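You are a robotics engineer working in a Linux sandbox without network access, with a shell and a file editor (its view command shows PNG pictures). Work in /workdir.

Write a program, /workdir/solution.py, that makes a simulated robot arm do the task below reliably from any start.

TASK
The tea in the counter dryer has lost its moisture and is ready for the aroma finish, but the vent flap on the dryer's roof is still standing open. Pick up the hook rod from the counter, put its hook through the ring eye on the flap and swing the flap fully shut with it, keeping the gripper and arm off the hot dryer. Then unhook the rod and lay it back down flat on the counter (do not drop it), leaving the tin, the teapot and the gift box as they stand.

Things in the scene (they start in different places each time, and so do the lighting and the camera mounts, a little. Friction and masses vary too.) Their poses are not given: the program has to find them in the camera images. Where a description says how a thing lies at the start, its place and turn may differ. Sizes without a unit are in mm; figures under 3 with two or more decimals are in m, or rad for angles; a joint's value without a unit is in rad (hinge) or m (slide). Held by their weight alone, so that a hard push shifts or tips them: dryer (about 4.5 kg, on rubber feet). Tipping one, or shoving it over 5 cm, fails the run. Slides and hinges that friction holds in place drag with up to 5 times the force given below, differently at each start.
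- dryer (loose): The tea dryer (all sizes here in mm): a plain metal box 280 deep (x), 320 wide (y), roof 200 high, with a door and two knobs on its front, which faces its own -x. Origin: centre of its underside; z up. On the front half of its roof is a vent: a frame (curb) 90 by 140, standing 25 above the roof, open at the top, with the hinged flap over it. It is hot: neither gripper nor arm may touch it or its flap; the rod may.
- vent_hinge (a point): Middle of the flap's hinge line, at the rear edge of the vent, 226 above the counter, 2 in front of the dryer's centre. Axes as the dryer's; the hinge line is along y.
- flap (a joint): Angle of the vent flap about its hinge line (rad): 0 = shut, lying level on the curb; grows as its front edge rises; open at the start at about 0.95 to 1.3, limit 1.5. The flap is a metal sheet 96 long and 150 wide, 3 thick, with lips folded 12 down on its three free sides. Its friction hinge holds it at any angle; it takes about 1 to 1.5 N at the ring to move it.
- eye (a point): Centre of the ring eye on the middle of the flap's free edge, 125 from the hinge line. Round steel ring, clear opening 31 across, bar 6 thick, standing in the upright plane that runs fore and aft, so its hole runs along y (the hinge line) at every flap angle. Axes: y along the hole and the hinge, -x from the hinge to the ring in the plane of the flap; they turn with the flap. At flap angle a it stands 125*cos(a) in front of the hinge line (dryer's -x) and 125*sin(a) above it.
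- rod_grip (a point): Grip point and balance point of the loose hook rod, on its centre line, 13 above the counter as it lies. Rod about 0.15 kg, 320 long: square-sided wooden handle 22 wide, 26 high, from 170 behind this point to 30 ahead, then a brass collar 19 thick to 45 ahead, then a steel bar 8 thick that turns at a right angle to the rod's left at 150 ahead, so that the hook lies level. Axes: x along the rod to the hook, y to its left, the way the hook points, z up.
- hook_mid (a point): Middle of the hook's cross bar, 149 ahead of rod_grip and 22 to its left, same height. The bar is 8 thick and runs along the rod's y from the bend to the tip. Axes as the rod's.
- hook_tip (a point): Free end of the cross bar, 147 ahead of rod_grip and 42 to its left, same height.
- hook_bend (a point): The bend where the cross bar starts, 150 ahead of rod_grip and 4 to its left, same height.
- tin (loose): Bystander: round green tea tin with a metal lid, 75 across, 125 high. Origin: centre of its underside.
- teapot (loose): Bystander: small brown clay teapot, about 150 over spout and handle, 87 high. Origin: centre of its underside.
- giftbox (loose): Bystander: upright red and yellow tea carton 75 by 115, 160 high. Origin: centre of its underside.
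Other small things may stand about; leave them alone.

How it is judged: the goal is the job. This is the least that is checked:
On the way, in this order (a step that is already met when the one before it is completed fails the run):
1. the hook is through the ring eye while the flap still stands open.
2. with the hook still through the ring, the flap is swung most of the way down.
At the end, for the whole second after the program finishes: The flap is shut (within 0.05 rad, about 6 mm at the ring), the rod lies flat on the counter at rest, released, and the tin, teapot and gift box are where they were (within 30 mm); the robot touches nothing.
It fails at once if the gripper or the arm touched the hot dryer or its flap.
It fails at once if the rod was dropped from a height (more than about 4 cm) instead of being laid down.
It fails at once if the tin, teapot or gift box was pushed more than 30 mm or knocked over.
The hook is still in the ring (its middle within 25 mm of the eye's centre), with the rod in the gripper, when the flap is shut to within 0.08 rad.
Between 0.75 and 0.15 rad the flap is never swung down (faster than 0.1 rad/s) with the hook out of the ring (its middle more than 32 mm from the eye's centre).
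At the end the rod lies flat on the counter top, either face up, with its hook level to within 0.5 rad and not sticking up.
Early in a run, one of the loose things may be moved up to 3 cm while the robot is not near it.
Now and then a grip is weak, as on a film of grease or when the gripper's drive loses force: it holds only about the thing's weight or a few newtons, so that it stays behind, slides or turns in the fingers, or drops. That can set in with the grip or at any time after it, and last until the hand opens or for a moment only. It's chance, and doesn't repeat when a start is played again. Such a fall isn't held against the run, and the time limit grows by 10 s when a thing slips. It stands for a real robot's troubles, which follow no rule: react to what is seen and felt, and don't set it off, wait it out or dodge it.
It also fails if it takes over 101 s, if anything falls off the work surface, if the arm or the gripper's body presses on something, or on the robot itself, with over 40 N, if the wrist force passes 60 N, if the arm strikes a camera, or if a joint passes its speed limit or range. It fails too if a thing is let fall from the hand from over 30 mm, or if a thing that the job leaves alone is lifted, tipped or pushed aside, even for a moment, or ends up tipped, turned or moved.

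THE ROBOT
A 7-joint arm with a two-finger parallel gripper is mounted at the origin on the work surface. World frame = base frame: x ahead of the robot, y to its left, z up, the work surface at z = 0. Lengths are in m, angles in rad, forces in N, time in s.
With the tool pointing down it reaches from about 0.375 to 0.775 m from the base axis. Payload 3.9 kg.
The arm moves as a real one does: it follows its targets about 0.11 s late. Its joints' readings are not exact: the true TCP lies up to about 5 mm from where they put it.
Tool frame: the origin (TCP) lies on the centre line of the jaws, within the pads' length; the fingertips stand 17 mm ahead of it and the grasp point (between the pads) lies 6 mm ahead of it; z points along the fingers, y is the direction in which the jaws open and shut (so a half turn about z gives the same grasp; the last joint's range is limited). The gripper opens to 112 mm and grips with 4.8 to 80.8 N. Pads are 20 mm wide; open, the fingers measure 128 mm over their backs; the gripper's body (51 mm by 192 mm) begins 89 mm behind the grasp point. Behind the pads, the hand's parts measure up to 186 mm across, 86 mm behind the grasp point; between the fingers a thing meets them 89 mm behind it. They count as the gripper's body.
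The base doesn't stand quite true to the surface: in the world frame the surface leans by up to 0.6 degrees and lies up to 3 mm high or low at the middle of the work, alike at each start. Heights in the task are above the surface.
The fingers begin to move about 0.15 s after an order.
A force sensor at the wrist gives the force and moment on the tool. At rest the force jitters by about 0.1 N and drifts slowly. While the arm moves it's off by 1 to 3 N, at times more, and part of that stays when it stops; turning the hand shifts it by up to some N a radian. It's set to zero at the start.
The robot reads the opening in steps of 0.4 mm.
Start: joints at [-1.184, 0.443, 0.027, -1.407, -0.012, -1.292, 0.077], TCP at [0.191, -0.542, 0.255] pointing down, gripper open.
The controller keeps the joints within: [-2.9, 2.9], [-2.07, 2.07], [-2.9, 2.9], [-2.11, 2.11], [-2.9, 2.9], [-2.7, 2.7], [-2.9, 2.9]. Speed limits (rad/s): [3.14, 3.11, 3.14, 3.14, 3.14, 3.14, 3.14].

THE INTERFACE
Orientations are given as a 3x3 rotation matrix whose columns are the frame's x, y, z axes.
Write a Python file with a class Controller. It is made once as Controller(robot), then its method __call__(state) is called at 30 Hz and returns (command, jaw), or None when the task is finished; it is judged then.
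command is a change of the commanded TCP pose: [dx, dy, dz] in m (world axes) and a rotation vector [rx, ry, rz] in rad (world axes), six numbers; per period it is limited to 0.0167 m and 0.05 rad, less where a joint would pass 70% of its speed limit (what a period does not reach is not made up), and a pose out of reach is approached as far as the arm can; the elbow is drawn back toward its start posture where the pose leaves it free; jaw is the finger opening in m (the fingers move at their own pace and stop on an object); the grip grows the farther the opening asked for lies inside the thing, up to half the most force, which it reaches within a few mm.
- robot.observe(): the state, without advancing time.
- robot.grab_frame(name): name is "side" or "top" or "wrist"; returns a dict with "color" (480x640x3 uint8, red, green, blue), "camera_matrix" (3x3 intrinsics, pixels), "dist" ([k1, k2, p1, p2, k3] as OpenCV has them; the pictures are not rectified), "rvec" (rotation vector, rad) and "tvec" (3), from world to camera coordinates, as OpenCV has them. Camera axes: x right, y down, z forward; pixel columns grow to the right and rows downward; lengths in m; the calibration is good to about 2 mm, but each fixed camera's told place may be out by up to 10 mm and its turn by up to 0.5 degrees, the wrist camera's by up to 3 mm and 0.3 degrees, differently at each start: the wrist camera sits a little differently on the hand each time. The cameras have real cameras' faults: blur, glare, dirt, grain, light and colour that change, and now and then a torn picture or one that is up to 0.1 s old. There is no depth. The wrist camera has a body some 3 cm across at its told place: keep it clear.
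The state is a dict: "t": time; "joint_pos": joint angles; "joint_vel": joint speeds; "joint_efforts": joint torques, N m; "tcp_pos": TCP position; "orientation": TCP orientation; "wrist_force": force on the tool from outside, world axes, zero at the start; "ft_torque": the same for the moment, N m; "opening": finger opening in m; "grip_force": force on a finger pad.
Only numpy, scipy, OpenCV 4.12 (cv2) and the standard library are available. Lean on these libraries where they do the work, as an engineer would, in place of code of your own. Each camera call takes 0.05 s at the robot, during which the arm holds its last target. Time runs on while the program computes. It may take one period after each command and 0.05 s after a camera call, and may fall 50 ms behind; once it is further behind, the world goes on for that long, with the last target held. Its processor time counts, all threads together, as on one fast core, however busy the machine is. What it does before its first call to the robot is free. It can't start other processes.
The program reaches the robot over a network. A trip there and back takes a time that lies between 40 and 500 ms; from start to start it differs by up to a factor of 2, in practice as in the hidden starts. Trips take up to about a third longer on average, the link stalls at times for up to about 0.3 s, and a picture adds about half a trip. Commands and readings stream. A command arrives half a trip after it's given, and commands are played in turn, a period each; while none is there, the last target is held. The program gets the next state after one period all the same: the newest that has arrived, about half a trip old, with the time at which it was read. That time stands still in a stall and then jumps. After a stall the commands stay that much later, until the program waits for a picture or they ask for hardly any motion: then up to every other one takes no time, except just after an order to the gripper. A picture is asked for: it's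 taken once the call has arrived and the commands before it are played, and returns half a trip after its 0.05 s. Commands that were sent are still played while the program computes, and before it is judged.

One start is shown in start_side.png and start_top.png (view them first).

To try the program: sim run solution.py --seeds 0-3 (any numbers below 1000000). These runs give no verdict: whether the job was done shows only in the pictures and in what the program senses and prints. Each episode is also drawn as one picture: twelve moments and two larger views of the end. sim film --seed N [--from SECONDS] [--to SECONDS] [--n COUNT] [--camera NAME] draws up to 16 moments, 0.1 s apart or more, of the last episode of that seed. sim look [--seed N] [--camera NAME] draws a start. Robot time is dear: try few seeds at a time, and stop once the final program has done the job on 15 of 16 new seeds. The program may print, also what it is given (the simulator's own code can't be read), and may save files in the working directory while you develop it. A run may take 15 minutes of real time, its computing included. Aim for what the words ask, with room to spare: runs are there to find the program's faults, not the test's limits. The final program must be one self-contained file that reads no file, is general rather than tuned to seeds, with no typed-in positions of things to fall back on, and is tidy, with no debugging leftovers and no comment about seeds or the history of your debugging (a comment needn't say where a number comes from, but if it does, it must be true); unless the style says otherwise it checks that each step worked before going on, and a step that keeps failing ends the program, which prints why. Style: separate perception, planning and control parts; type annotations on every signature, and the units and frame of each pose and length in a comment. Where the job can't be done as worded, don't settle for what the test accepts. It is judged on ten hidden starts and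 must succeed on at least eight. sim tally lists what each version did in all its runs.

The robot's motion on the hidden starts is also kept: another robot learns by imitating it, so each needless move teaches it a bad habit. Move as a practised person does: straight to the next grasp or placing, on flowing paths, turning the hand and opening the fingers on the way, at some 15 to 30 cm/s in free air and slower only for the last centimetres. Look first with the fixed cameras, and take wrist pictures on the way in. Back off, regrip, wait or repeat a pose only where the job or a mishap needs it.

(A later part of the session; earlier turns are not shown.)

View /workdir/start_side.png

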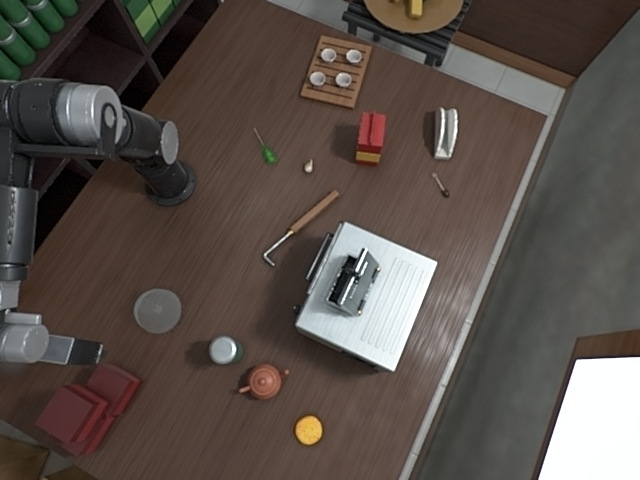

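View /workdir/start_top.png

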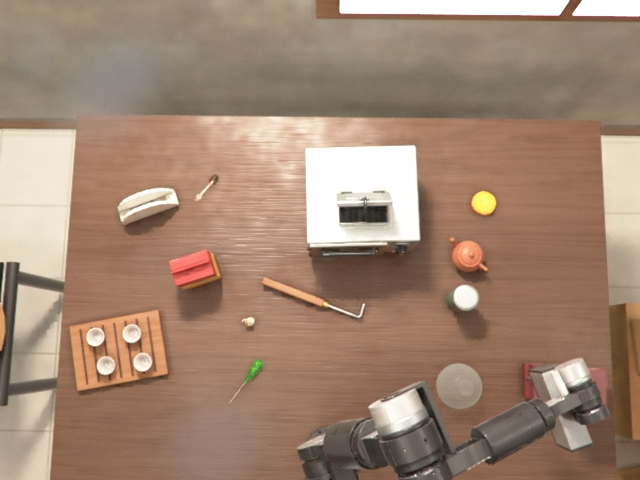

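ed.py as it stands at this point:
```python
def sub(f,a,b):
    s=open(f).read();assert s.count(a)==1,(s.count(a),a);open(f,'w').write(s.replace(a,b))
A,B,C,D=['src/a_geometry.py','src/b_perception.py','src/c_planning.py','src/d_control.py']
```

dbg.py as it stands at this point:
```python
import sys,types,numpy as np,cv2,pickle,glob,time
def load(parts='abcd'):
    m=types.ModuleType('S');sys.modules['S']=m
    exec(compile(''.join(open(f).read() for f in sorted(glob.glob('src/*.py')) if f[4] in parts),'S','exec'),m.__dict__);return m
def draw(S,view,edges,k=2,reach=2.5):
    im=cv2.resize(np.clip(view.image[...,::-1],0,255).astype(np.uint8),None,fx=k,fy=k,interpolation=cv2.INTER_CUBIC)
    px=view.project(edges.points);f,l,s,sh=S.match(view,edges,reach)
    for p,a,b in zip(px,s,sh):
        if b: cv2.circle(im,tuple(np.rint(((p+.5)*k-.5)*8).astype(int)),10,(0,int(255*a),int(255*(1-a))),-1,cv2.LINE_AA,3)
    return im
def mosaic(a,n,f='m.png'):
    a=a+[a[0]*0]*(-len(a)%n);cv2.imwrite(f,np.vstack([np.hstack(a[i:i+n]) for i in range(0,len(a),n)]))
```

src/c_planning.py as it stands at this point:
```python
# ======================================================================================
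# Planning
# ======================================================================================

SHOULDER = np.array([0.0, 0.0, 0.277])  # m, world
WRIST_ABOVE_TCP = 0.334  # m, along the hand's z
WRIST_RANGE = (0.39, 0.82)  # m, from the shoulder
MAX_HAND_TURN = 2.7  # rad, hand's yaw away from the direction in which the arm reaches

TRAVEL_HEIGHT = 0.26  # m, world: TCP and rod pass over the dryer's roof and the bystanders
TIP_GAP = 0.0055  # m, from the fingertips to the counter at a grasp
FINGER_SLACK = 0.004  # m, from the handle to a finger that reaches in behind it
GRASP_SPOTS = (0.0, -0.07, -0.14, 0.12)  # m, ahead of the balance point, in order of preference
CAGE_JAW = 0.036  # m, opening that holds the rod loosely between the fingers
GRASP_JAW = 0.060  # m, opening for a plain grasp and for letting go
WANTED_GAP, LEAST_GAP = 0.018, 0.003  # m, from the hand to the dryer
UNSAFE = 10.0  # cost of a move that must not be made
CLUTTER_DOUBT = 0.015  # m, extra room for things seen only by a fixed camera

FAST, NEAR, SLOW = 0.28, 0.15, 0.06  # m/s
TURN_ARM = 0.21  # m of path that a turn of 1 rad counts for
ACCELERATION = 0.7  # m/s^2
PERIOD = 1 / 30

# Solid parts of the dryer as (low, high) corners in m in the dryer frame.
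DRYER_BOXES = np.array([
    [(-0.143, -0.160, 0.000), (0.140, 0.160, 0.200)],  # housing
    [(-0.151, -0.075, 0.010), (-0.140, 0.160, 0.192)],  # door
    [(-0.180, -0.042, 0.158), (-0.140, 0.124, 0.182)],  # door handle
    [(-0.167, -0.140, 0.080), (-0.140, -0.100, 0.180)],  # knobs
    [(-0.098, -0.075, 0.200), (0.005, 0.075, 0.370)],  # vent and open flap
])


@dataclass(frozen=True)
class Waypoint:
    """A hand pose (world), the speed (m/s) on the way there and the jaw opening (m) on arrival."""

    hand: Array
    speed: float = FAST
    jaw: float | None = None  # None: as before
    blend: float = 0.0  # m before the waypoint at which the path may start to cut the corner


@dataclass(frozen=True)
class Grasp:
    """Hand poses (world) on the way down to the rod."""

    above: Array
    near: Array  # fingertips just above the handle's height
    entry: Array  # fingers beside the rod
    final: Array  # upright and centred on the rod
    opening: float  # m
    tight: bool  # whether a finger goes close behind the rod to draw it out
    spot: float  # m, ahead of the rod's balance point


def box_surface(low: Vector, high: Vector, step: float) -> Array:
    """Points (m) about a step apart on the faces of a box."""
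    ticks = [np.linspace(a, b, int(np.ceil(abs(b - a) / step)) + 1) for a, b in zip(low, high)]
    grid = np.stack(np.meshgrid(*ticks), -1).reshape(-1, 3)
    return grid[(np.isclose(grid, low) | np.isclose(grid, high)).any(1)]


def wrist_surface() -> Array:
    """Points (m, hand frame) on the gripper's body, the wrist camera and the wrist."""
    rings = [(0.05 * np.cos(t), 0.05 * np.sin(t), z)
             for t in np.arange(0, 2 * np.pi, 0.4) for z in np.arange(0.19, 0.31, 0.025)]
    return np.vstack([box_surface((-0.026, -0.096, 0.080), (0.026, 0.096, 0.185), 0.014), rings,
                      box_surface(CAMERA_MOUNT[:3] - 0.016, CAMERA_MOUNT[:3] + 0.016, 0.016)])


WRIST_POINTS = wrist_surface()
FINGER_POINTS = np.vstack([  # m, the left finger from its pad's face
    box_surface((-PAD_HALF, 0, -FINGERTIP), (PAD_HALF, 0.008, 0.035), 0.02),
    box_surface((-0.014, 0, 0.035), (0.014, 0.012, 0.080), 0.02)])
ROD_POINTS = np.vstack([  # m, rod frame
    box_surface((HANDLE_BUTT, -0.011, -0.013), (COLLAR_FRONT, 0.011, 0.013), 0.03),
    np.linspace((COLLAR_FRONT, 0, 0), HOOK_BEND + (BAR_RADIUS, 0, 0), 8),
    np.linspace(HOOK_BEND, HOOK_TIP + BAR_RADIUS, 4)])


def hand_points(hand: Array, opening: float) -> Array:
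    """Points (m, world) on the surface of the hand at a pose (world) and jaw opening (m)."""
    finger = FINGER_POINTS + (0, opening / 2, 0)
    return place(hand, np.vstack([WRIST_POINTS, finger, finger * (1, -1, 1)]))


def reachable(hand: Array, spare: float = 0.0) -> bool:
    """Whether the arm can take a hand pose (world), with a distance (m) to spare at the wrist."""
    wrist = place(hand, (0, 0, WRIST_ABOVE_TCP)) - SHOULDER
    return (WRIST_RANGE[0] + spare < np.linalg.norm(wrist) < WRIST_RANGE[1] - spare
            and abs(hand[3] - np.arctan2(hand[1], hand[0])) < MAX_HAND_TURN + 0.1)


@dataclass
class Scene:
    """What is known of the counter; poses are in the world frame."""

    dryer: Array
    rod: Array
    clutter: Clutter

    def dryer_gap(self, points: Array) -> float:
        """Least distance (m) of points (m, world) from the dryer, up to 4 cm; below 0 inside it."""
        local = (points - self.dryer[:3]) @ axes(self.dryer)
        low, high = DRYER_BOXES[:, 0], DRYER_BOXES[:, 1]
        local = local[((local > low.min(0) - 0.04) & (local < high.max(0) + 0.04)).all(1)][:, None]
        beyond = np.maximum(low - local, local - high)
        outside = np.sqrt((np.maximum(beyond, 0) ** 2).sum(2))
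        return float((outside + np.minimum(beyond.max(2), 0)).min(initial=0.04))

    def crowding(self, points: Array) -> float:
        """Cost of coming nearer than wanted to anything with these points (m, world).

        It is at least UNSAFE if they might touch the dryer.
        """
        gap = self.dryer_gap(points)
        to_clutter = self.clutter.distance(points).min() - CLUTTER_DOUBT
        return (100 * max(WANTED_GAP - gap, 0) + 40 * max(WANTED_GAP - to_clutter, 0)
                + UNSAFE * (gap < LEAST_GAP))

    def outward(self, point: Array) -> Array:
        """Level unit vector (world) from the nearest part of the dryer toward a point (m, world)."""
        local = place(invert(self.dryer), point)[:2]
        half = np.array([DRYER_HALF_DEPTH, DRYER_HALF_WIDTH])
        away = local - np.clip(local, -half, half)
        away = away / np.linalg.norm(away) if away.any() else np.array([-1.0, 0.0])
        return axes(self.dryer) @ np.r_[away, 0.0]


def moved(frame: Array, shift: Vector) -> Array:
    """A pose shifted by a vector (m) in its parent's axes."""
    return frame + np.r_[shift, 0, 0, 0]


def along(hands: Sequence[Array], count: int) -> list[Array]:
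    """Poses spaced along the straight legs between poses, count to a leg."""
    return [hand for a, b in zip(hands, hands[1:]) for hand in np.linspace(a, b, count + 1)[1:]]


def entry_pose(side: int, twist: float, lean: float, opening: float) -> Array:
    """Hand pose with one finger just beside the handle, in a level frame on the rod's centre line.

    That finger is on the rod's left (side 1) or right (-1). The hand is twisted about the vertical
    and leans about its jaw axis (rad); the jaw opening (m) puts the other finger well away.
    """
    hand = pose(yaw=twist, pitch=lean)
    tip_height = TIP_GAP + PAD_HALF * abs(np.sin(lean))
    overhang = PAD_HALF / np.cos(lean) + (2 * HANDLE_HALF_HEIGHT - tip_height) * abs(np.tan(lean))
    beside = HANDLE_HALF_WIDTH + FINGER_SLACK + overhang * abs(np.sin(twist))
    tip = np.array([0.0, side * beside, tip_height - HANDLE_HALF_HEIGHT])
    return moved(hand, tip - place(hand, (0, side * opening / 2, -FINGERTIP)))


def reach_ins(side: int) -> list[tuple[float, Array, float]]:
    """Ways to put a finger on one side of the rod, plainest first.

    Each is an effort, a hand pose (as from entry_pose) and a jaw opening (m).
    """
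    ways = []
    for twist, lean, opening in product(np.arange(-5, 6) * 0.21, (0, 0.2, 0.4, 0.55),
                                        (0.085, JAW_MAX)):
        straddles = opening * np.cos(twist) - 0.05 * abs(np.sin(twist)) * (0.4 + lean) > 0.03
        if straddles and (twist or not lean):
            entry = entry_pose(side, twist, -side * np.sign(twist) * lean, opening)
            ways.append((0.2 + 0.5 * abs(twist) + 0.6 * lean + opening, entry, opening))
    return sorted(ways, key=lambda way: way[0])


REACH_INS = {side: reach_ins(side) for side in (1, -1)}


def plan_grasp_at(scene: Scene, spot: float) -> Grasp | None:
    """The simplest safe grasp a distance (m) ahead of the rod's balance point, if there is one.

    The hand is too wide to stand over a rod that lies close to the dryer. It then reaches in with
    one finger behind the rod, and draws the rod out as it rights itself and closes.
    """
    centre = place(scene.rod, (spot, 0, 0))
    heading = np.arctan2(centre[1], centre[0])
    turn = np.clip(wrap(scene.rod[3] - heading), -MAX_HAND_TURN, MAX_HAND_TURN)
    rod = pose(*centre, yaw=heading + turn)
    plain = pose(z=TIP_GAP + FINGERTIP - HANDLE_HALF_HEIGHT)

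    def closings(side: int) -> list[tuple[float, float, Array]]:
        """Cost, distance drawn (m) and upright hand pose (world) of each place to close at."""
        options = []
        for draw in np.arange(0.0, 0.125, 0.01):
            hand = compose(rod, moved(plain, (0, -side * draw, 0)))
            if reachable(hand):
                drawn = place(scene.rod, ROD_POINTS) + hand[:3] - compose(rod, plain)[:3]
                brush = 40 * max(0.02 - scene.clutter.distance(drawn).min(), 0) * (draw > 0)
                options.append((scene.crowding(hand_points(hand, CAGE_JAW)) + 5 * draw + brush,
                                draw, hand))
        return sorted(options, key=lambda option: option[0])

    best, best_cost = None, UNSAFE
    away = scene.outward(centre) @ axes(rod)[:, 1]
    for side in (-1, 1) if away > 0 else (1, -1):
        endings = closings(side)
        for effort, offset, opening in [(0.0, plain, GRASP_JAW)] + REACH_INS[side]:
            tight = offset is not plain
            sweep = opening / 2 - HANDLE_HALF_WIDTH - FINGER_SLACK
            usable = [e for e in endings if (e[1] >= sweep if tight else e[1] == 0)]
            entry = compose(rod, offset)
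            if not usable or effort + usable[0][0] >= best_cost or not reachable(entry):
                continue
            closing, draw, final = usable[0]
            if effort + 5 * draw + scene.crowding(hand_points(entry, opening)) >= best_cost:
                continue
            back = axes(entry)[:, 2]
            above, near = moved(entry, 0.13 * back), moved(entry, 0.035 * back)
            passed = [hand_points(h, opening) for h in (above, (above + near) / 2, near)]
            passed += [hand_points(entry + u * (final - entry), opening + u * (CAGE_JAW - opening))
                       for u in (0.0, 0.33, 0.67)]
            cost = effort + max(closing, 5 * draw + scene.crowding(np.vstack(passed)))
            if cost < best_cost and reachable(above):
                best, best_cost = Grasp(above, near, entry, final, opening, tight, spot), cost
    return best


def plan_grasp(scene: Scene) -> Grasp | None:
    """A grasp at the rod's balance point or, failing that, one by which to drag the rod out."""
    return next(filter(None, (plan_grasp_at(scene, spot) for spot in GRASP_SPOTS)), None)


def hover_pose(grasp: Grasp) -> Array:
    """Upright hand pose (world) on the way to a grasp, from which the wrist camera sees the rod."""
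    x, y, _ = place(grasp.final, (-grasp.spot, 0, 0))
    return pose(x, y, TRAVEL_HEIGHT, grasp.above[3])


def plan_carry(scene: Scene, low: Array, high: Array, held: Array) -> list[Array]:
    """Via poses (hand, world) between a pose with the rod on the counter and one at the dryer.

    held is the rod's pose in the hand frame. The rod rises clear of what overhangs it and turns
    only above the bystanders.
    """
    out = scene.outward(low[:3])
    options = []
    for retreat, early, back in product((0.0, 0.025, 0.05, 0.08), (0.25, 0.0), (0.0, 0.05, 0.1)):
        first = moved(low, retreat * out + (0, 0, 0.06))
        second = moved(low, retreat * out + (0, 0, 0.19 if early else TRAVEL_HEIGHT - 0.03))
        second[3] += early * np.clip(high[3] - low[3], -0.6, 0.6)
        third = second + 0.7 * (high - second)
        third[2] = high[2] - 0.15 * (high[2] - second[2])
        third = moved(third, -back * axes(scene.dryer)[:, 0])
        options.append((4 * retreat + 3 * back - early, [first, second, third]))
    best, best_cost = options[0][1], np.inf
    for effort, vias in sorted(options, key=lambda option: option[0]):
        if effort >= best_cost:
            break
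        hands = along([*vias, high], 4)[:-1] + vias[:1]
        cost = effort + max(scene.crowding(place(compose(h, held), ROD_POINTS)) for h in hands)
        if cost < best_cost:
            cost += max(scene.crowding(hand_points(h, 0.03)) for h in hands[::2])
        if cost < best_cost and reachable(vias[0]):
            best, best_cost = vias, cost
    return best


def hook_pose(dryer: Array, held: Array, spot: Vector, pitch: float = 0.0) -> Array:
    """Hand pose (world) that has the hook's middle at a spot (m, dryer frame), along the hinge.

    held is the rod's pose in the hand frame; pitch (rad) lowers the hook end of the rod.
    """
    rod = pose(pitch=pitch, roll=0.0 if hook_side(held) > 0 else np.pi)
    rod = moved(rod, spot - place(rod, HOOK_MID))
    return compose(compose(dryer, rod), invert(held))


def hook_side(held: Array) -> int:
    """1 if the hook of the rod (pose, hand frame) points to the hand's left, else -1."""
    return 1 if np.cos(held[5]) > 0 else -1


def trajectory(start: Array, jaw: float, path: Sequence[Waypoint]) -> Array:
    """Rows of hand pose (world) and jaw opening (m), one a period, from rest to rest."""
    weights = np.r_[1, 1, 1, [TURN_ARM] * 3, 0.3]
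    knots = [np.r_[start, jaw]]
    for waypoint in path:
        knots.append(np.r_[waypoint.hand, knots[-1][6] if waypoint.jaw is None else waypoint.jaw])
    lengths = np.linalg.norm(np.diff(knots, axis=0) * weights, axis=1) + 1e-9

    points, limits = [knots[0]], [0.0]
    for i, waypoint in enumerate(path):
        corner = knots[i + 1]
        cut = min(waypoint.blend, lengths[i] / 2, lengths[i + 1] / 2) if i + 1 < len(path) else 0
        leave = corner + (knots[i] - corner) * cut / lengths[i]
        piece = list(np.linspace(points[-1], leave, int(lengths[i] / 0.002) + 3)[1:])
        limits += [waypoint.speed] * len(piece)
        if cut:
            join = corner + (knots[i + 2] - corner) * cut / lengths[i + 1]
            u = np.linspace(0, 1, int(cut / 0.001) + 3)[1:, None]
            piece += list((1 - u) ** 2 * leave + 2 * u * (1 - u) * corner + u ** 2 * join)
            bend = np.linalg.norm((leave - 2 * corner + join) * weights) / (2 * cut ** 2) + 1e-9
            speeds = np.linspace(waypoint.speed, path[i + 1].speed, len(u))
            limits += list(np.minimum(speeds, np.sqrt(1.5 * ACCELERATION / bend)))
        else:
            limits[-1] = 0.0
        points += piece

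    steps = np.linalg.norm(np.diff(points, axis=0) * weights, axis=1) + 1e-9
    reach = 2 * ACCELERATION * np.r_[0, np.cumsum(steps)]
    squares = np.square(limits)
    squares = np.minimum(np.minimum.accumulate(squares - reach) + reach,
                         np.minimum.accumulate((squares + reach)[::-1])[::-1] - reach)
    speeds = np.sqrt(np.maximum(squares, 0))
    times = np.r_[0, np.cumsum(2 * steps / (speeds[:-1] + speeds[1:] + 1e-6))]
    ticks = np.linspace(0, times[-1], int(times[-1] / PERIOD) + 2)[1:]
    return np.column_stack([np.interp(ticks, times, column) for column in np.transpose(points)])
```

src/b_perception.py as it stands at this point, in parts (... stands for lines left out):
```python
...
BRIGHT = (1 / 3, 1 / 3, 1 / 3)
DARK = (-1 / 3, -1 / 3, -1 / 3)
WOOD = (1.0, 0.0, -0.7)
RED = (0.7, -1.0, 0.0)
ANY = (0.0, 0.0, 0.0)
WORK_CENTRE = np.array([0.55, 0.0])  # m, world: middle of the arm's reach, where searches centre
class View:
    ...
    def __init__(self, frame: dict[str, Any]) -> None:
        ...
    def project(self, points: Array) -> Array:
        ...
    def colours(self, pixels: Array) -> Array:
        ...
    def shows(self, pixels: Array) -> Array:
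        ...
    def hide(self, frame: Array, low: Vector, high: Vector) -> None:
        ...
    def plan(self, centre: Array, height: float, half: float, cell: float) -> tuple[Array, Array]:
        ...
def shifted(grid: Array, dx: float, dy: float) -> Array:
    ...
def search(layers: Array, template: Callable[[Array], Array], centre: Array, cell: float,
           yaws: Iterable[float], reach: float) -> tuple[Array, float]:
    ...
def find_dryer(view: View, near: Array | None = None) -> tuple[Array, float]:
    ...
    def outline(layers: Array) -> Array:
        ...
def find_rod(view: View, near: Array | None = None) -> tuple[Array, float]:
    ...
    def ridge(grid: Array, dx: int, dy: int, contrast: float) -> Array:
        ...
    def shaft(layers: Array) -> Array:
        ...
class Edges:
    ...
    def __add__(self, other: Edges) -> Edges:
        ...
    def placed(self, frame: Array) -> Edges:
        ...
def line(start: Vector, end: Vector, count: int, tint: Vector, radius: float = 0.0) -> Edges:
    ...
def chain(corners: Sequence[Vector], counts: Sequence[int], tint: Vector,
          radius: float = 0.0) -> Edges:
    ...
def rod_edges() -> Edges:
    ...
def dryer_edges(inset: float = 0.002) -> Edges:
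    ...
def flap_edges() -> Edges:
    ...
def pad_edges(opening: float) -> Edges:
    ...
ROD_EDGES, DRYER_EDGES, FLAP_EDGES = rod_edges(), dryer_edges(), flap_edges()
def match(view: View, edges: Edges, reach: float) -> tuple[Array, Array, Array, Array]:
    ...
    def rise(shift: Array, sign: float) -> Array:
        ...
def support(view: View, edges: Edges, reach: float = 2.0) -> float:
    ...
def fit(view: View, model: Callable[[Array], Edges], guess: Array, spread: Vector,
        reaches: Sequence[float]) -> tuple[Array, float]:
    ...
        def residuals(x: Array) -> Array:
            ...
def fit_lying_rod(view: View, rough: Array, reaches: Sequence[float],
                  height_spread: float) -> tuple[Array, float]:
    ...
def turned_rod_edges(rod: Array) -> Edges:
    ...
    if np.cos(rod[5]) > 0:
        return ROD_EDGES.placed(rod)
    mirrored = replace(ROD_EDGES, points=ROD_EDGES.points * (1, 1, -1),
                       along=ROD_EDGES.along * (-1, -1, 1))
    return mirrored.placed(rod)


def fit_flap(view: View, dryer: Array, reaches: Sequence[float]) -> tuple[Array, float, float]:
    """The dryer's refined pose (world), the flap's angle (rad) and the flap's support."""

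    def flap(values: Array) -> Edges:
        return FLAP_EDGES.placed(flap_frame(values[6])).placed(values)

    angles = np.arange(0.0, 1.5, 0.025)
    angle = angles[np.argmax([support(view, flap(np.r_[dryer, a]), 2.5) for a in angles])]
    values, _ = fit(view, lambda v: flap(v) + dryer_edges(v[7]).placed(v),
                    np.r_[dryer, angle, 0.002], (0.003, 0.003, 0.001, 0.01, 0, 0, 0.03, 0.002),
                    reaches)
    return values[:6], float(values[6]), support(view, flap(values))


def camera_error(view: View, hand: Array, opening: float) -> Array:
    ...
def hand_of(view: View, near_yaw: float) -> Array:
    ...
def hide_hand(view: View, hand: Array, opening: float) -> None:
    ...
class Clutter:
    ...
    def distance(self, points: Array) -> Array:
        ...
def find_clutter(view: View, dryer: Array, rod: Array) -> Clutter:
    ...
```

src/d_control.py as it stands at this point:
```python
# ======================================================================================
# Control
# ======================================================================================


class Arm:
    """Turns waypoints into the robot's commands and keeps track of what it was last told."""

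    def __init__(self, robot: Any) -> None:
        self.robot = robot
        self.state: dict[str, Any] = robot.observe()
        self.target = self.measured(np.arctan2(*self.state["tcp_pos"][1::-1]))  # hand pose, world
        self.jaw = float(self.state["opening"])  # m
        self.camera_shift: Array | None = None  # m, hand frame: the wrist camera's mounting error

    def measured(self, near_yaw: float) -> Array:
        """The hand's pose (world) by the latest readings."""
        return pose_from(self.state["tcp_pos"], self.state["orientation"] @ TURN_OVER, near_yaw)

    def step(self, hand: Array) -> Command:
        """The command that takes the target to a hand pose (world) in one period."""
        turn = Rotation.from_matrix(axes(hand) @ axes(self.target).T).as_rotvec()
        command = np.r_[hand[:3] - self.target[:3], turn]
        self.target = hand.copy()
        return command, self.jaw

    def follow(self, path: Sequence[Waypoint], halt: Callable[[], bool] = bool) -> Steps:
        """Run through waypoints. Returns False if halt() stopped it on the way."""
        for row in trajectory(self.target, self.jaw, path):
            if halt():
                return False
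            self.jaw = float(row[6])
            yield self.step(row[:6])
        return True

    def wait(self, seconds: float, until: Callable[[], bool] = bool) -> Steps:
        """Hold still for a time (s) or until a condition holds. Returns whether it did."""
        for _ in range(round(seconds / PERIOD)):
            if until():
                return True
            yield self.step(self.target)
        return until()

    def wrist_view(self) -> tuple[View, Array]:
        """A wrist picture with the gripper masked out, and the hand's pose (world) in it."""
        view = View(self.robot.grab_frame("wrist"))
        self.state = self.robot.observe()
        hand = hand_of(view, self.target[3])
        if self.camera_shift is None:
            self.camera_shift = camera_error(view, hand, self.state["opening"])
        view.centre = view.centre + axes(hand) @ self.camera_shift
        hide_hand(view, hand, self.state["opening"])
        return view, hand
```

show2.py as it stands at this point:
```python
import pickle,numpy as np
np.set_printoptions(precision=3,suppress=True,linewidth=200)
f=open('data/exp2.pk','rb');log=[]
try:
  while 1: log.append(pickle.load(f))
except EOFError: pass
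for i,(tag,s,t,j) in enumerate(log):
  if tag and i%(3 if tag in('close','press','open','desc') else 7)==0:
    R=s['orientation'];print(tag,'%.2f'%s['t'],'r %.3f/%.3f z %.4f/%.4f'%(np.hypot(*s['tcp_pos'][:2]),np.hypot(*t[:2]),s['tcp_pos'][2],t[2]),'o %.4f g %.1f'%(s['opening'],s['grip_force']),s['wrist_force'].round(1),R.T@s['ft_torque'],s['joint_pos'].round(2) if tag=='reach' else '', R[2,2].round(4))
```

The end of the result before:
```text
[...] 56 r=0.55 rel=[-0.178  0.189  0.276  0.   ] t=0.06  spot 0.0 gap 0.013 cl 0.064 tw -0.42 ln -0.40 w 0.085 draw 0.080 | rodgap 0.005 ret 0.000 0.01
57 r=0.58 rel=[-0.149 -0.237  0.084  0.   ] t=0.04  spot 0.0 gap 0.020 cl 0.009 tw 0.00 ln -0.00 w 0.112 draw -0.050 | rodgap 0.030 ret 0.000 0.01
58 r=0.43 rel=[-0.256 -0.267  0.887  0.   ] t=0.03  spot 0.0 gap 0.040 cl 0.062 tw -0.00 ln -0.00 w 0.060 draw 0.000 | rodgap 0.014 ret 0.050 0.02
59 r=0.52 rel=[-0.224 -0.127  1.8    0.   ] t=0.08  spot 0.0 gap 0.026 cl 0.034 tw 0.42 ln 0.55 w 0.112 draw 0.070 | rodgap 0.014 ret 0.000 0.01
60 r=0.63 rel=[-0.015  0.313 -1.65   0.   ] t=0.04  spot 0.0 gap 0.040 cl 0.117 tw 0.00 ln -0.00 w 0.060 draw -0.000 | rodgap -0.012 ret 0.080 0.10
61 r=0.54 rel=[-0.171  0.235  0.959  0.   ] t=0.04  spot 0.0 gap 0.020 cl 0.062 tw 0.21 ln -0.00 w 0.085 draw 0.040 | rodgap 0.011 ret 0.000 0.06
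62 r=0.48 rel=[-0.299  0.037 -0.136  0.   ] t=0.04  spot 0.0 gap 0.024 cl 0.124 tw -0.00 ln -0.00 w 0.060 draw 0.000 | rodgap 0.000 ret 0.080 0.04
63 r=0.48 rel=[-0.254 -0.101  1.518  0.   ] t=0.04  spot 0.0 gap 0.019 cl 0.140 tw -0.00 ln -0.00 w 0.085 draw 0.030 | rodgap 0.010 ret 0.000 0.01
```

```bash
cd /workdir; python3 - <<'E'
from ed import *
s=open(C).read()
a=s.index("def reach_ins");b=s.index("def plan_grasp_at")
s=s[:a]+'''@dataclass(frozen=True)
class Entry:
    """One way to get the fingers down beside the rod."""

    effort: float
    hand: Array  # pose in a level frame on the rod's centre line
    opening: float  # m
    sweep: float  # m, by which closing the jaws there would move the rod
    tight: bool  # whether a finger comes within a few mm of the handle


def entries(side: int) -> list[Entry]:
    """Ways to put a finger on the rod's left (side 1) or right (-1), plainest first."""
    ways = [Entry(3 * sweep, pose(y=-side * sweep, z=GRASP_HEIGHT), opening, sweep, False)
            for sweep, opening in ((0.0, GRASP_JAW), (0.02, 0.088), (0.03, JAW_MAX))]
    for twist, lean, opening in product(np.arange(-5, 6) * 0.21, (0, 0.2, 0.4, 0.55),
                                        (0.085, JAW_MAX)):
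        straddles = opening * np.cos(twist) - 0.05 * abs(np.sin(twist)) * (0.4 + lean) > 0.03
        if straddles and (twist or not lean):
            hand = entry_pose(side, twist, -side * np.sign(twist) * lean, opening)
            ways.append(Entry(0.3 + 0.5 * abs(twist) + 0.6 * lean + opening, hand, opening,
                              opening / 2 - HANDLE_HALF_WIDTH - FINGER_SLACK, True))
    return sorted(ways, key=lambda way: way.effort)


ENTRIES = {side: entries(side) for side in (1, -1)}


'''+s[b:]
a=s.index("def plan_carry");b=s.index("def hook_pose")
s=s[:a]+'''def plan_carry(scene: Scene, low: Array, high: Array, held: Array) -> list[Array]:
    """Via poses (hand, world) between a pose with the rod on the counter and one at the dryer.

    held is the rod's pose in the hand frame. The rod rises clear of what overhangs it and turns
    in earnest only above the bystanders.
    """
    out = scene.outward(low[:3])
    options = []
    for retreat, rise, back in product((0.0, 0.025, 0.05, 0.08), (0.19, 0.28), (0.0, 0.05, 0.1)):
        first = moved(low, 0.3 * retreat * out + (0, 0, 0.035))
        second = moved(low, retreat * out + (0, 0, 0.12))
        third = moved(low, retreat * out + (0, 0, min(rise, high[2] - low[2])))
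        fourth = moved(third + 0.7 * (high - third), -back * axes(scene.dryer)[:, 0])
        fourth[2] = high[2] - 0.15 * (high[2] - third[2])
        options.append((6 * retreat + rise + 4 * back, [first, second, third, fourth]))
    best, best_cost = options[0][1], np.inf
    for effort, vias in sorted(options, key=lambda option: option[0]):
        if effort >= best_cost:
            break
        hands = along([*vias, high], 0.035)
        rod = np.vstack([place(hand, place(held, ROD_POINTS)) for hand in hands])
        cost = (effort + 50 * max(0.012 - scene.dryer_gap(rod), 0)
                + 50 * max(0.02 - scene.clutter.distance(rod).min(), 0))
        if cost < best_cost and reachable(vias[0]) and reachable(vias[1]):
            cost += scene.crowding(np.vstack([hand_points(h, 0.03) for h in hands[::2]]))
            if cost < best_cost:
                best, best_cost = vias, cost
    return best


'''+s[b:]
a=s.index("def along");b=s.index("def entry_pose")
s=s[:a]+'''def along(hands: Sequence[Array], spacing: float) -> list[Array]:
    """Poses about a spacing (m) apart on the straight legs between poses."""
    weights = np.r_[1, 1, 1, [TURN_ARM] * 3]
    return [hand for a, b in zip(hands, hands[1:]) for hand in
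            np.linspace(a, b, int(np.linalg.norm((b - a) * weights) / spacing) + 1, False)]


'''+s[b:]
open(C,'w').write(s)
sub(C,"    plain = pose(z=TIP_GAP + FINGERTIP - HANDLE_HALF_HEIGHT)\n","")
sub(C,"compose(rod, moved(plain, (0, -side * draw, 0)))","compose(rod, pose(y=-side * draw, z=GRASP_HEIGHT))")
sub(C,"place(scene.rod, ROD_POINTS) + hand[:3] - compose(rod, plain)[:3]","place(scene.rod, ROD_POINTS) - side * draw * axes(rod)[:, 1]")
sub(C,'''        for effort, offset, opening in [(0.0, plain, GRASP_JAW)] + REACH_INS[side]:
            tight = offset is not plain
            sweep = opening / 2 - HANDLE_HALF_WIDTH - FINGER_SLACK
            usable = [e for e in endings if (e[1] >= sweep if tight else e[1] == 0)]
            entry = compose(rod, offset)
''','''        for way in ENTRIES[side]:
            effort, opening, entry = way.effort, way.opening, compose(rod, way.hand)
            usable = [ending for ending in endings if ending[1] > way.sweep - 0.002]
''')
sub(C,"opening, tight, spot), cost","opening, way.tight, spot), cost")
sub(C,"FINGER_SLACK =","GRASP_HEIGHT = TIP_GAP + FINGERTIP - HANDLE_HALF_HEIGHT  # m, TCP over the rod's centre line\nFINGER_SLACK =")
sub('t2.py',"hi],10)","hi],.01)")
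sub(B,'''def fit_flap(''','''def fit_held_rod(view: View, hand: Array, guess: Array) -> tuple[Array, float]:
    """Pose (hand frame) of the rod between the fingers, and its support."""

    def model(held: Array) -> Edges:
        return turned_rod_edges(held).placed(hand)

    slid = [guess + pose(x=x) for x in np.arange(-0.03, 0.031, 0.002)]
    guess = max(slid, key=lambda held: support(view, model(held), 4))
    return fit(view, model, guess, (0.003, 0.002, 0.003, 0.02, 0.05, 0), (8, 4, 2.5))


def fit_flap(''')
sub(D,'''        hand = hand_of(view, self.target[3])
''','''        hand = self.target = hand_of(view, self.target[3])
''')
E
python3 t2.py | sed 's/\[[^]]*\] r=/r=/' | awk '{print $1,$(NF-18),$(NF-17),$(NF-16),$(NF-15),$(NF-14),$(NF-12),$(NF-11),$(NF-9),$(NF-7),$(NF-6),$(NF-3),$(NF-1),$NF}' | column -c 200
cat > src/e_task.py <<'E'
class Task:
    def __init__(self, arm):
        self.arm = arm

    def run(self):
        a = self.arm
        v = View(a.robot.grab_frame('top'))
        D, _ = find_dryer(v); D, _ = fit(v, DRYER_EDGES.placed, D, (.01,.01,0,.05,0,0), (3,2))
        R, _ = find_rod(v); R, _ = fit_lying_rod(v, R, (3,2), 0)
        sc = Scene(D, R, find_clutter(v, D, R)); g = plan_grasp(sc); print('top', D, R)
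        yield from a.follow([Waypoint(hover_pose(g), jaw=g.opening)]); yield from a.wait(.2)
        v, h = a.wrist_view(); R, q = find_rod(v, R); R, q2 = fit_lying_rod(v, R, (7,4,2.5), .004); sc.rod = R
        D[2] = R[2] - .013
        D2, q3 = find_dryer(v, D); D2, q4 = fit(v, DRYER_EDGES.placed, D2, (.01,.01,0,.03,0,0), (7,4,2.5))
        print('hover', R, D2, np.array([q, q2, q3, q4]), a.camera_shift)
        g = plan_grasp(sc)
        yield from a.follow([Waypoint(g.above, jaw=g.opening, blend=.05), Waypoint(g.near, blend=.01), Waypoint(g.entry, SLOW)])
        a.jaw = 0.; yield from a.wait(.3 + g.opening * 6); v, h = a.wrist_view(); low = h
        held, q = fit_held_rod(v, h, pose(z=R[2] - h[2], roll=R[5])); print('held', held, q, R[2] - h[2], a.state['grip_force'])
        held0 = pose(*held[:2], R[2] - h[2], held[3], 0, R[5])
        look = hook_pose(D, held0, eye_centre(1.1) + (0.01, -.05, .1), -.15)
        vias = plan_carry(sc, low, look, held0)
        yield from a.follow([Waypoint(x, blend=.06) for x in vias + [look]]); yield from a.wait(.2)
        v, h = a.wrist_view(); print('held', *fit_held_rod(v, h, held))
        v.hide(compose(h, held), (-.05, -.014, -.013), (.047, .014, .013)); v.hide(compose(h, held), (.04, -.006, -.004), (.16, .006, .004))
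        D, q = find_dryer(v, D); D[2] = R[2] - .013; D, q2 = fit(v, DRYER_EDGES.placed, D, (.01,.01,0,.03,0,0), (7,4,2.5)); D, ang, q3 = fit_flap(v, D, (4,2.5)); print('flap', D, np.array([ang, q, q2, q3]))
        self.D, self.held = D, held0
        e = eye_centre(ang)
        self.tag = 'in'
        yield from a.follow([Waypoint(hook_pose(D, held0, e + (0, -.045, 0), -.15), blend=.01), Waypoint(hook_pose(D, held0, e + (0, .002, 0), -.15), SLOW)])
        yield from a.wait(.3); a.robot.grab_frame('side')
        self.tag = 'swing'
        yield from a.follow([Waypoint(hook_pose(D, held0, eye_centre(x) + (0, .002, 0), -.3 + .15 * x / ang), .1 if x > .05 else .03, blend=1) for x in np.linspace(ang, -.135, 12)[1:]])
        yield from a.wait(.6); self.tag = 'out'; v, h = a.wrist_view(); print('held', *fit_held_rod(v, h, held))
        e = eye_centre(0)
        yield from a.follow([Waypoint(hook_pose(D, held0, e + (0, .002, -.002), -.3), SLOW, blend=.003), Waypoint(hook_pose(D, held0, e + (0, -.05, -.002), -.3), SLOW, blend=.01), Waypoint(hook_pose(D, held0, e + (0, -.05, .1), -.15))])
        yield from a.wait(.2); v, h = a.wrist_view(); print('flap', fit_flap(v, D, (4,2.5))); a.robot.grab_frame('side')
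        vias = plan_carry(sc, low, a.target, held0)
        self.tag = 'down'
        yield from a.follow([Waypoint(x, blend=.06) for x in vias[::-1]] + [Waypoint(moved(low, (0,0,.004)), SLOW)])
        a.jaw = .05; yield from a.wait(.6); yield from a.follow([Waypoint(moved(low, (0,0,.06)))])


class Controller:
    def __init__(self, robot):
        self.arm = Arm(robot); self.task = Task(self.arm); self.steps = self.task.run()
    def __call__(self, state):
        self.arm.state = state
        return next(self.steps, None)
E
cat > devtail.py <<'E'

import pickle as _p, os as _os, time as _t, sys as _s
np.set_printoptions(precision=4,suppress=True,linewidth=200)
_C=Controller
class _R:
    def __init__(s,r,f): s.r=r;s.f=f
    def observe(s): return s.r.observe()
    def grab_frame(s,n):
        fr=s.r.grab_frame(n);_p.dump(('pic',n,fr,dict(s.r.observe()),_s._getframe(2).f_code.co_name),s.f);return fr
class Controller(_C):
    def __init__(s,robot):
        _os.makedirs('logs',exist_ok=True);s.name='logs/%d_%d.pk'%(len(_os.listdir('logs')),_os.getpid());s.f=open(s.name,'wb',0);print(s.name)
        super().__init__(_R(robot,s.f))
    def __call__(s,st):
        o=super().__call__(st);g=s.steps;n=[]
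        while g is not None and getattr(g,'gi_frame',None): n.append(g.gi_code.co_name);g=g.gi_yieldfrom
        _p.dump(('st',getattr(s.task,'tag','/'.join(n[1:])),dict(st),s.arm.target.copy(),s.arm.jaw),s.f);return o
E
cat >> dbg.py <<'E'
def readlog(n):
    f=open(glob.glob(f'logs/{n}*.pk' if '_' in str(n) else f'logs/{n}_*.pk')[0],'rb');L=[]
    try:
        while 1: L.append(pickle.load(f))
    except Exception: pass
    return [l for l in L if l[0]=='st'],[l for l in L if l[0]=='pic']
E
cat > plot.py <<'E'
from dbg import *
np.set_printoptions(precision=3,suppress=True,linewidth=200)
st,pics=readlog(sys.argv[1]);k=int(sys.argv[3]) if len(sys.argv)>3 else 4
import re
for i,(_,tag,s,t,j) in enumerate(st):
    if re.search(sys.argv[2],tag) and i%k==0: print(tag[-22:],'%.2f'%s['t'],s['tcp_pos'],t[:3],'o %.4f g %.1f'%(s['opening'],s['grip_force']),s['wrist_force'].round(1),(s['orientation'].T@s['ft_torque']).round(2))
E
cat src/*.py devtail.py > dev.py; sim run dev.py --seeds 2 --film; python3 plot.py 0 'in$|swing|out'; python3 -c "
from dbg import *
mosaic([p[2]['color'][...,::-1] for p in readlog(0)[1][1:]],3)"
```

View /workdir/m.png

```text
seed 2: ran (27.52 s, 0.74 s of it while the program computed)
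  peaks (forces smoothed over 0.04 s; joint_speed as a share of its limit): {'wrist_N': 5.43, 'joint_speed': 0.39}
  printed:
    logs/0_12635.pk
    top [ 0.7543 -0.0282  0.     -0.2455  0.      0.    ] [0.4719 0.1342 0.013  1.9506 0.     0.    ]
    hover [0.4632 0.1318 0.011  1.9373 0.     0.    ] [ 0.7373 -0.      0.     -0.2249  0.      0.    ] [0.9939 0.9507 0.0327 0.1527] [ 0.0023 -0.     -0.0003]
    held [-0.0008 -0.0006 -0.0094  0.0033 -0.0022  0.    ] 0.5826895652544394 -0.009061154295825404 40.36447584629059
    held [-0.0011 -0.001  -0.01    0.0013  0.0049  0.    ] 0.8433609531631028
    flap [ 0.7544 -0.0056 -0.0022 -0.2532  0.      0.    ] [1.1019 0.46   0.9621 0.5714]
    held [-0.0014 -0.0003 -0.009   0.0005 -0.0045  0.    ] 0.8645897173261842
    flap (array([ 0.7538, -0.0052, -0.0023, -0.2517,  0.    ,  0.    ]), 0.0454510463053908, 0.8700404165568836)
seed 2 drawn, picture: /workdir/pics/film_7_2.png
1 run
in 12.47 [ 0.547 -0.05   0.424] [ 0.546 -0.047  0.419] o 0.0218 g 40.4 [ 0.   0.8 -1.5] [-0.01 -0.21  0.01]
in 12.64 [ 0.548 -0.049  0.423] [ 0.545 -0.042  0.401] o 0.0218 g 40.4 [-0.2  0.8 -1.6] [-0.01 -0.22  0.01]
in 12.71 [ 0.548 -0.05   0.423] [ 0.542 -0.033  0.372] o 0.0218 g 40.4 [-0.1  0.8 -1.6] [-0.01 -0.22  0.01]
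in 12.90 [ 0.545 -0.049  0.417] [ 0.54  -0.024  0.343] o 0.0218 g 40.4 [-1.1  1.7 -0.9] [-0.02 -0.26  0.01]
in 13.03 [ 0.545 -0.047  0.405] [ 0.539 -0.017  0.325] o 0.0218 g 40.4 [-0.4  1.6 -1.1] [ 0.01 -0.22  0.01]
in 13.17 [ 0.544 -0.044  0.387] [ 0.541 -0.007  0.322] o 0.0218 g 40.4 [ 1.1  0.8 -0.2] [-0.06 -0.17  0.01]
in 13.22 [ 0.543 -0.04   0.374] [0.543 0.001 0.322] o 0.0218 g 40.4 [ 0.3  0.6 -1.8] [-0.04 -0.18  0.01]
in 13.44 [ 0.538 -0.026  0.331] [0.545 0.009 0.322] o 0.0218 g 40.4 [-0.3  1.7 -3.4] [-0.04 -0.23  0.01]
in 13.57 [ 0.539 -0.016  0.321] [0.547 0.016 0.322] o 0.0218 g 40.4 [-0.6  0.6 -3.3] [-0.02 -0.24  0.01]
in 13.70 [ 0.541 -0.006  0.321] [0.549 0.024 0.322] o 0.0218 g 40.4 [-0.6  0.2 -1.9] [ 0.   -0.25  0.01]
in 13.83 [0.542 0.002 0.319] [0.55  0.027 0.322] o 0.0218 g 40.4 [-0.4  0.2 -2. ] [-0.01 -0.26  0.01]
in 13.92 [0.544 0.007 0.319] [0.55  0.027 0.322] o 0.0218 g 40.4 [ 0.4  1.2 -1.3] [-0.   -0.21  0.  ]
in 14.02 [0.547 0.013 0.32 ] [0.55  0.027 0.322] o 0.0218 g 40.4 [-0.6  0.  -2. ] [-0.   -0.21  0.01]
swing 14.75 [0.551 0.028 0.32 ] [0.545 0.028 0.318] o 0.0218 g 40.4 [ 0.2  1.  -1.6] [-0.01 -0.22  0.01]
swing 14.93 [0.551 0.027 0.32 ] [0.535 0.031 0.31 ] o 0.0218 g 40.4 [-0.6  1.2 -1.7] [-0.01 -0.21  0.01]
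swing 15.03 [0.551 0.027 0.32 ] [0.527 0.033 0.301] o 0.0218 g 40.4 [-0.3  1.  -1.6] [-0.02 -0.21  0.02]
swing 15.19 [0.547 0.025 0.316] [0.518 0.035 0.291] o 0.0218 g 40.4 [ 0.9  1.6 -1.3] [-0.04  0.17  0.01]
swing 15.32 [0.54  0.027 0.31 ] [0.511 0.037 0.28 ] o 0.0218 g 40.4 [ 3.3 -0.2  4.4] [-0.1   1.44  0.24]
swing 15.37 [0.537 0.029 0.307] [0.505 0.039 0.269] o 0.0218 g 40.4 [3.  0.7 4.2] [-0.07  1.39  0.24]
swing 15.58 [0.523 0.033 0.292] [0.499 0.04  0.257] o 0.0218 g 40.4 [ 2.8 -0.1  3.1] [-0.04  1.29  0.2 ]
swing 15.72 [0.516 0.035 0.282] [0.495 0.041 0.245] o 0.0218 g 40.4 [4.  1.1 4.3] [0.13 1.23 0.09]
swing 15.80 [0.512 0.036 0.276] [0.491 0.042 0.232] o 0.0218 g 40.4 [2.9 1.4 5.1] [0.04 1.2  0.13]
swing 15.95 [0.506 0.038 0.264] [0.489 0.043 0.22 ] o 0.0218 g 40.4 [4.4 0.4 4.2] [0.13 1.09 0.06]
swing 16.12 [0.5   0.04  0.249] [0.487 0.043 0.207] o 0.0218 g 40.4 [0.9 1.2 3.1] [0.08 1.01 0.08]
swing 16.23 [0.496 0.04  0.239] [0.487 0.043 0.198] o 0.0218 g 40.4 [ 1.5 -0.1  3.7] [0.05 0.95 0.1 ]
swing 16.35 [0.494 0.041 0.228] [0.487 0.044 0.193] o 0.0218 g 40.4 [2.6 0.1 4.9] [0.02 0.93 0.12]
swing 16.52 [0.491 0.042 0.214] [0.487 0.043 0.189] o 0.0218 g 40.4 [ 1.5 -0.9  3.4] [0.03 0.84 0.09]
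swing 16.67 [0.49  0.043 0.203] [0.487 0.043 0.185] o 0.0218 g 40.4 [1.6 0.9 2.2] [0.08 0.94 0.07]
swing 16.79 [0.489 0.042 0.195] [0.488 0.043 0.181] o 0.0218 g 40.4 [1.4 0.5 3.2] [0.18 0.92 0.01]
swing 16.79 [0.489 0.042 0.195] [0.488 0.043 0.177] o 0.0218 g 40.4 [1.4 0.5 3.2] [0.18 0.92 0.01]
swing 17.05 [0.488 0.043 0.185] [0.488 0.043 0.173] o 0.0218 g 40.4 [1.9 1.1 3.7] [0.12 0.94 0.06]
swing 17.18 [0.488 0.043 0.183] [0.489 0.043 0.17 ] o 0.0218 g 40.4 [-0.1  0.5  3.7] [0.08 0.8  0.07]
swing 17.32 [0.488 0.042 0.179] [0.489 0.043 0.169] o 0.0218 g 40.4 [0.7 1.7 4.1] [0.11 0.78 0.04]
swing 17.44 [0.488 0.042 0.175] [0.489 0.043 0.169] o 0.0218 g 40.4 [0.5 1.1 2.6] [0.12 0.76 0.04]
swing 17.59 [0.489 0.042 0.171] [0.489 0.043 0.169] o 0.0218 g 40.4 [2.1 0.9 3.9] [0.1  0.78 0.04]
swing 17.73 [0.489 0.042 0.167] [0.489 0.043 0.169] o 0.0218 g 40.4 [1.  0.7 3. ] [0.13 0.8  0.03]
out 17.84 [0.489 0.042 0.167] [0.489 0.042 0.168] o 0.0218 g 40.4 [0.5 1.3 3.7] [0.11 0.69 0.03]
out 18.59 [0.489 0.042 0.167] [0.488 0.042 0.174] o 0.0218 g 40.4 [0.7 1.9 3.6] [ 0.22  0.76 -0.02]
out 18.72 [0.489 0.042 0.167] [0.487 0.043 0.182] o 0.0218 g 40.4 [1.1 1.8 3.7] [ 0.22  0.79 -0.03]
out 18.86 [0.489 0.042 0.167] [0.486 0.039 0.187] o 0.0218 g 40.4 [1.3 1.7 3.8] [ 0.18  0.84 -0.  ]
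out 18.97 [0.488 0.042 0.167] [0.484 0.032 0.187] o 0.0218 g 40.4 [1.  1.4 3. ] [0.04 0.82 0.1 ]
out 18.97 [0.488 0.042 0.167] [0.482 0.024 0.187] o 0.0218 g 40.4 [1.  1.4 3. ] [0.04 0.82 0.1 ]
out 19.27 [0.486 0.043 0.183] [0.48  0.016 0.187] o 0.0218 g 40.4 [-0.2  0.5 -0.8] [ 0.02 -0.4   0.  ]
out 19.38 [0.486 0.041 0.186] [0.478 0.009 0.187] o 0.0218 g 40.4 [ 0.1  1.4 -2.4] [-0.   -0.46  0.  ]
out 19.48 [0.486 0.037 0.188] [0.476 0.001 0.187] o 0.0218 g 40.4 [-0.5  1.2 -2.1] [-0.02 -0.45  0.01]
out 19.63 [0.483 0.029 0.187] [ 0.474 -0.007  0.196] o 0.0218 g 40.4 [-0.   0.4 -2. ] [-0.01 -0.46  0.01]
out 19.78 [0.481 0.019 0.187] [ 0.473 -0.007  0.216] o 0.0218 g 40.4 [-0.3  0.6 -1.1] [-0.04 -0.44  0.02]
out 19.93 [0.478 0.01  0.187] [ 0.472 -0.006  0.249] o 0.0218 g 40.4 [-0.2  1.2 -2. ] [-0.02 -0.44  0.01]
out 20.01 [0.477 0.005 0.187] [ 0.471 -0.006  0.281] o 0.0218 g 40.4 [-0.6 -0.1 -1.4] [-0.02 -0.43  0.  ]
out 20.10 [ 0.476 -0.     0.188] [ 0.471 -0.006  0.301] o 0.0218 g 40.4 [ 0.2  1.6 -1.9] [ 0.01 -0.37  0.02]
out 20.32 [ 0.47  -0.01   0.209] [ 0.47  -0.006  0.31 ] o 0.0218 g 40.4 [ 0.4 -0.1 -1.8] [-0.07 -0.4   0.01]
out 20.38 [ 0.47  -0.011  0.223] [ 0.47  -0.006  0.311] o 0.0218 g 40.4 [ 0.4  0.8 -3. ] [-0.04 -0.39  0.01]
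bash: column: command not found
```

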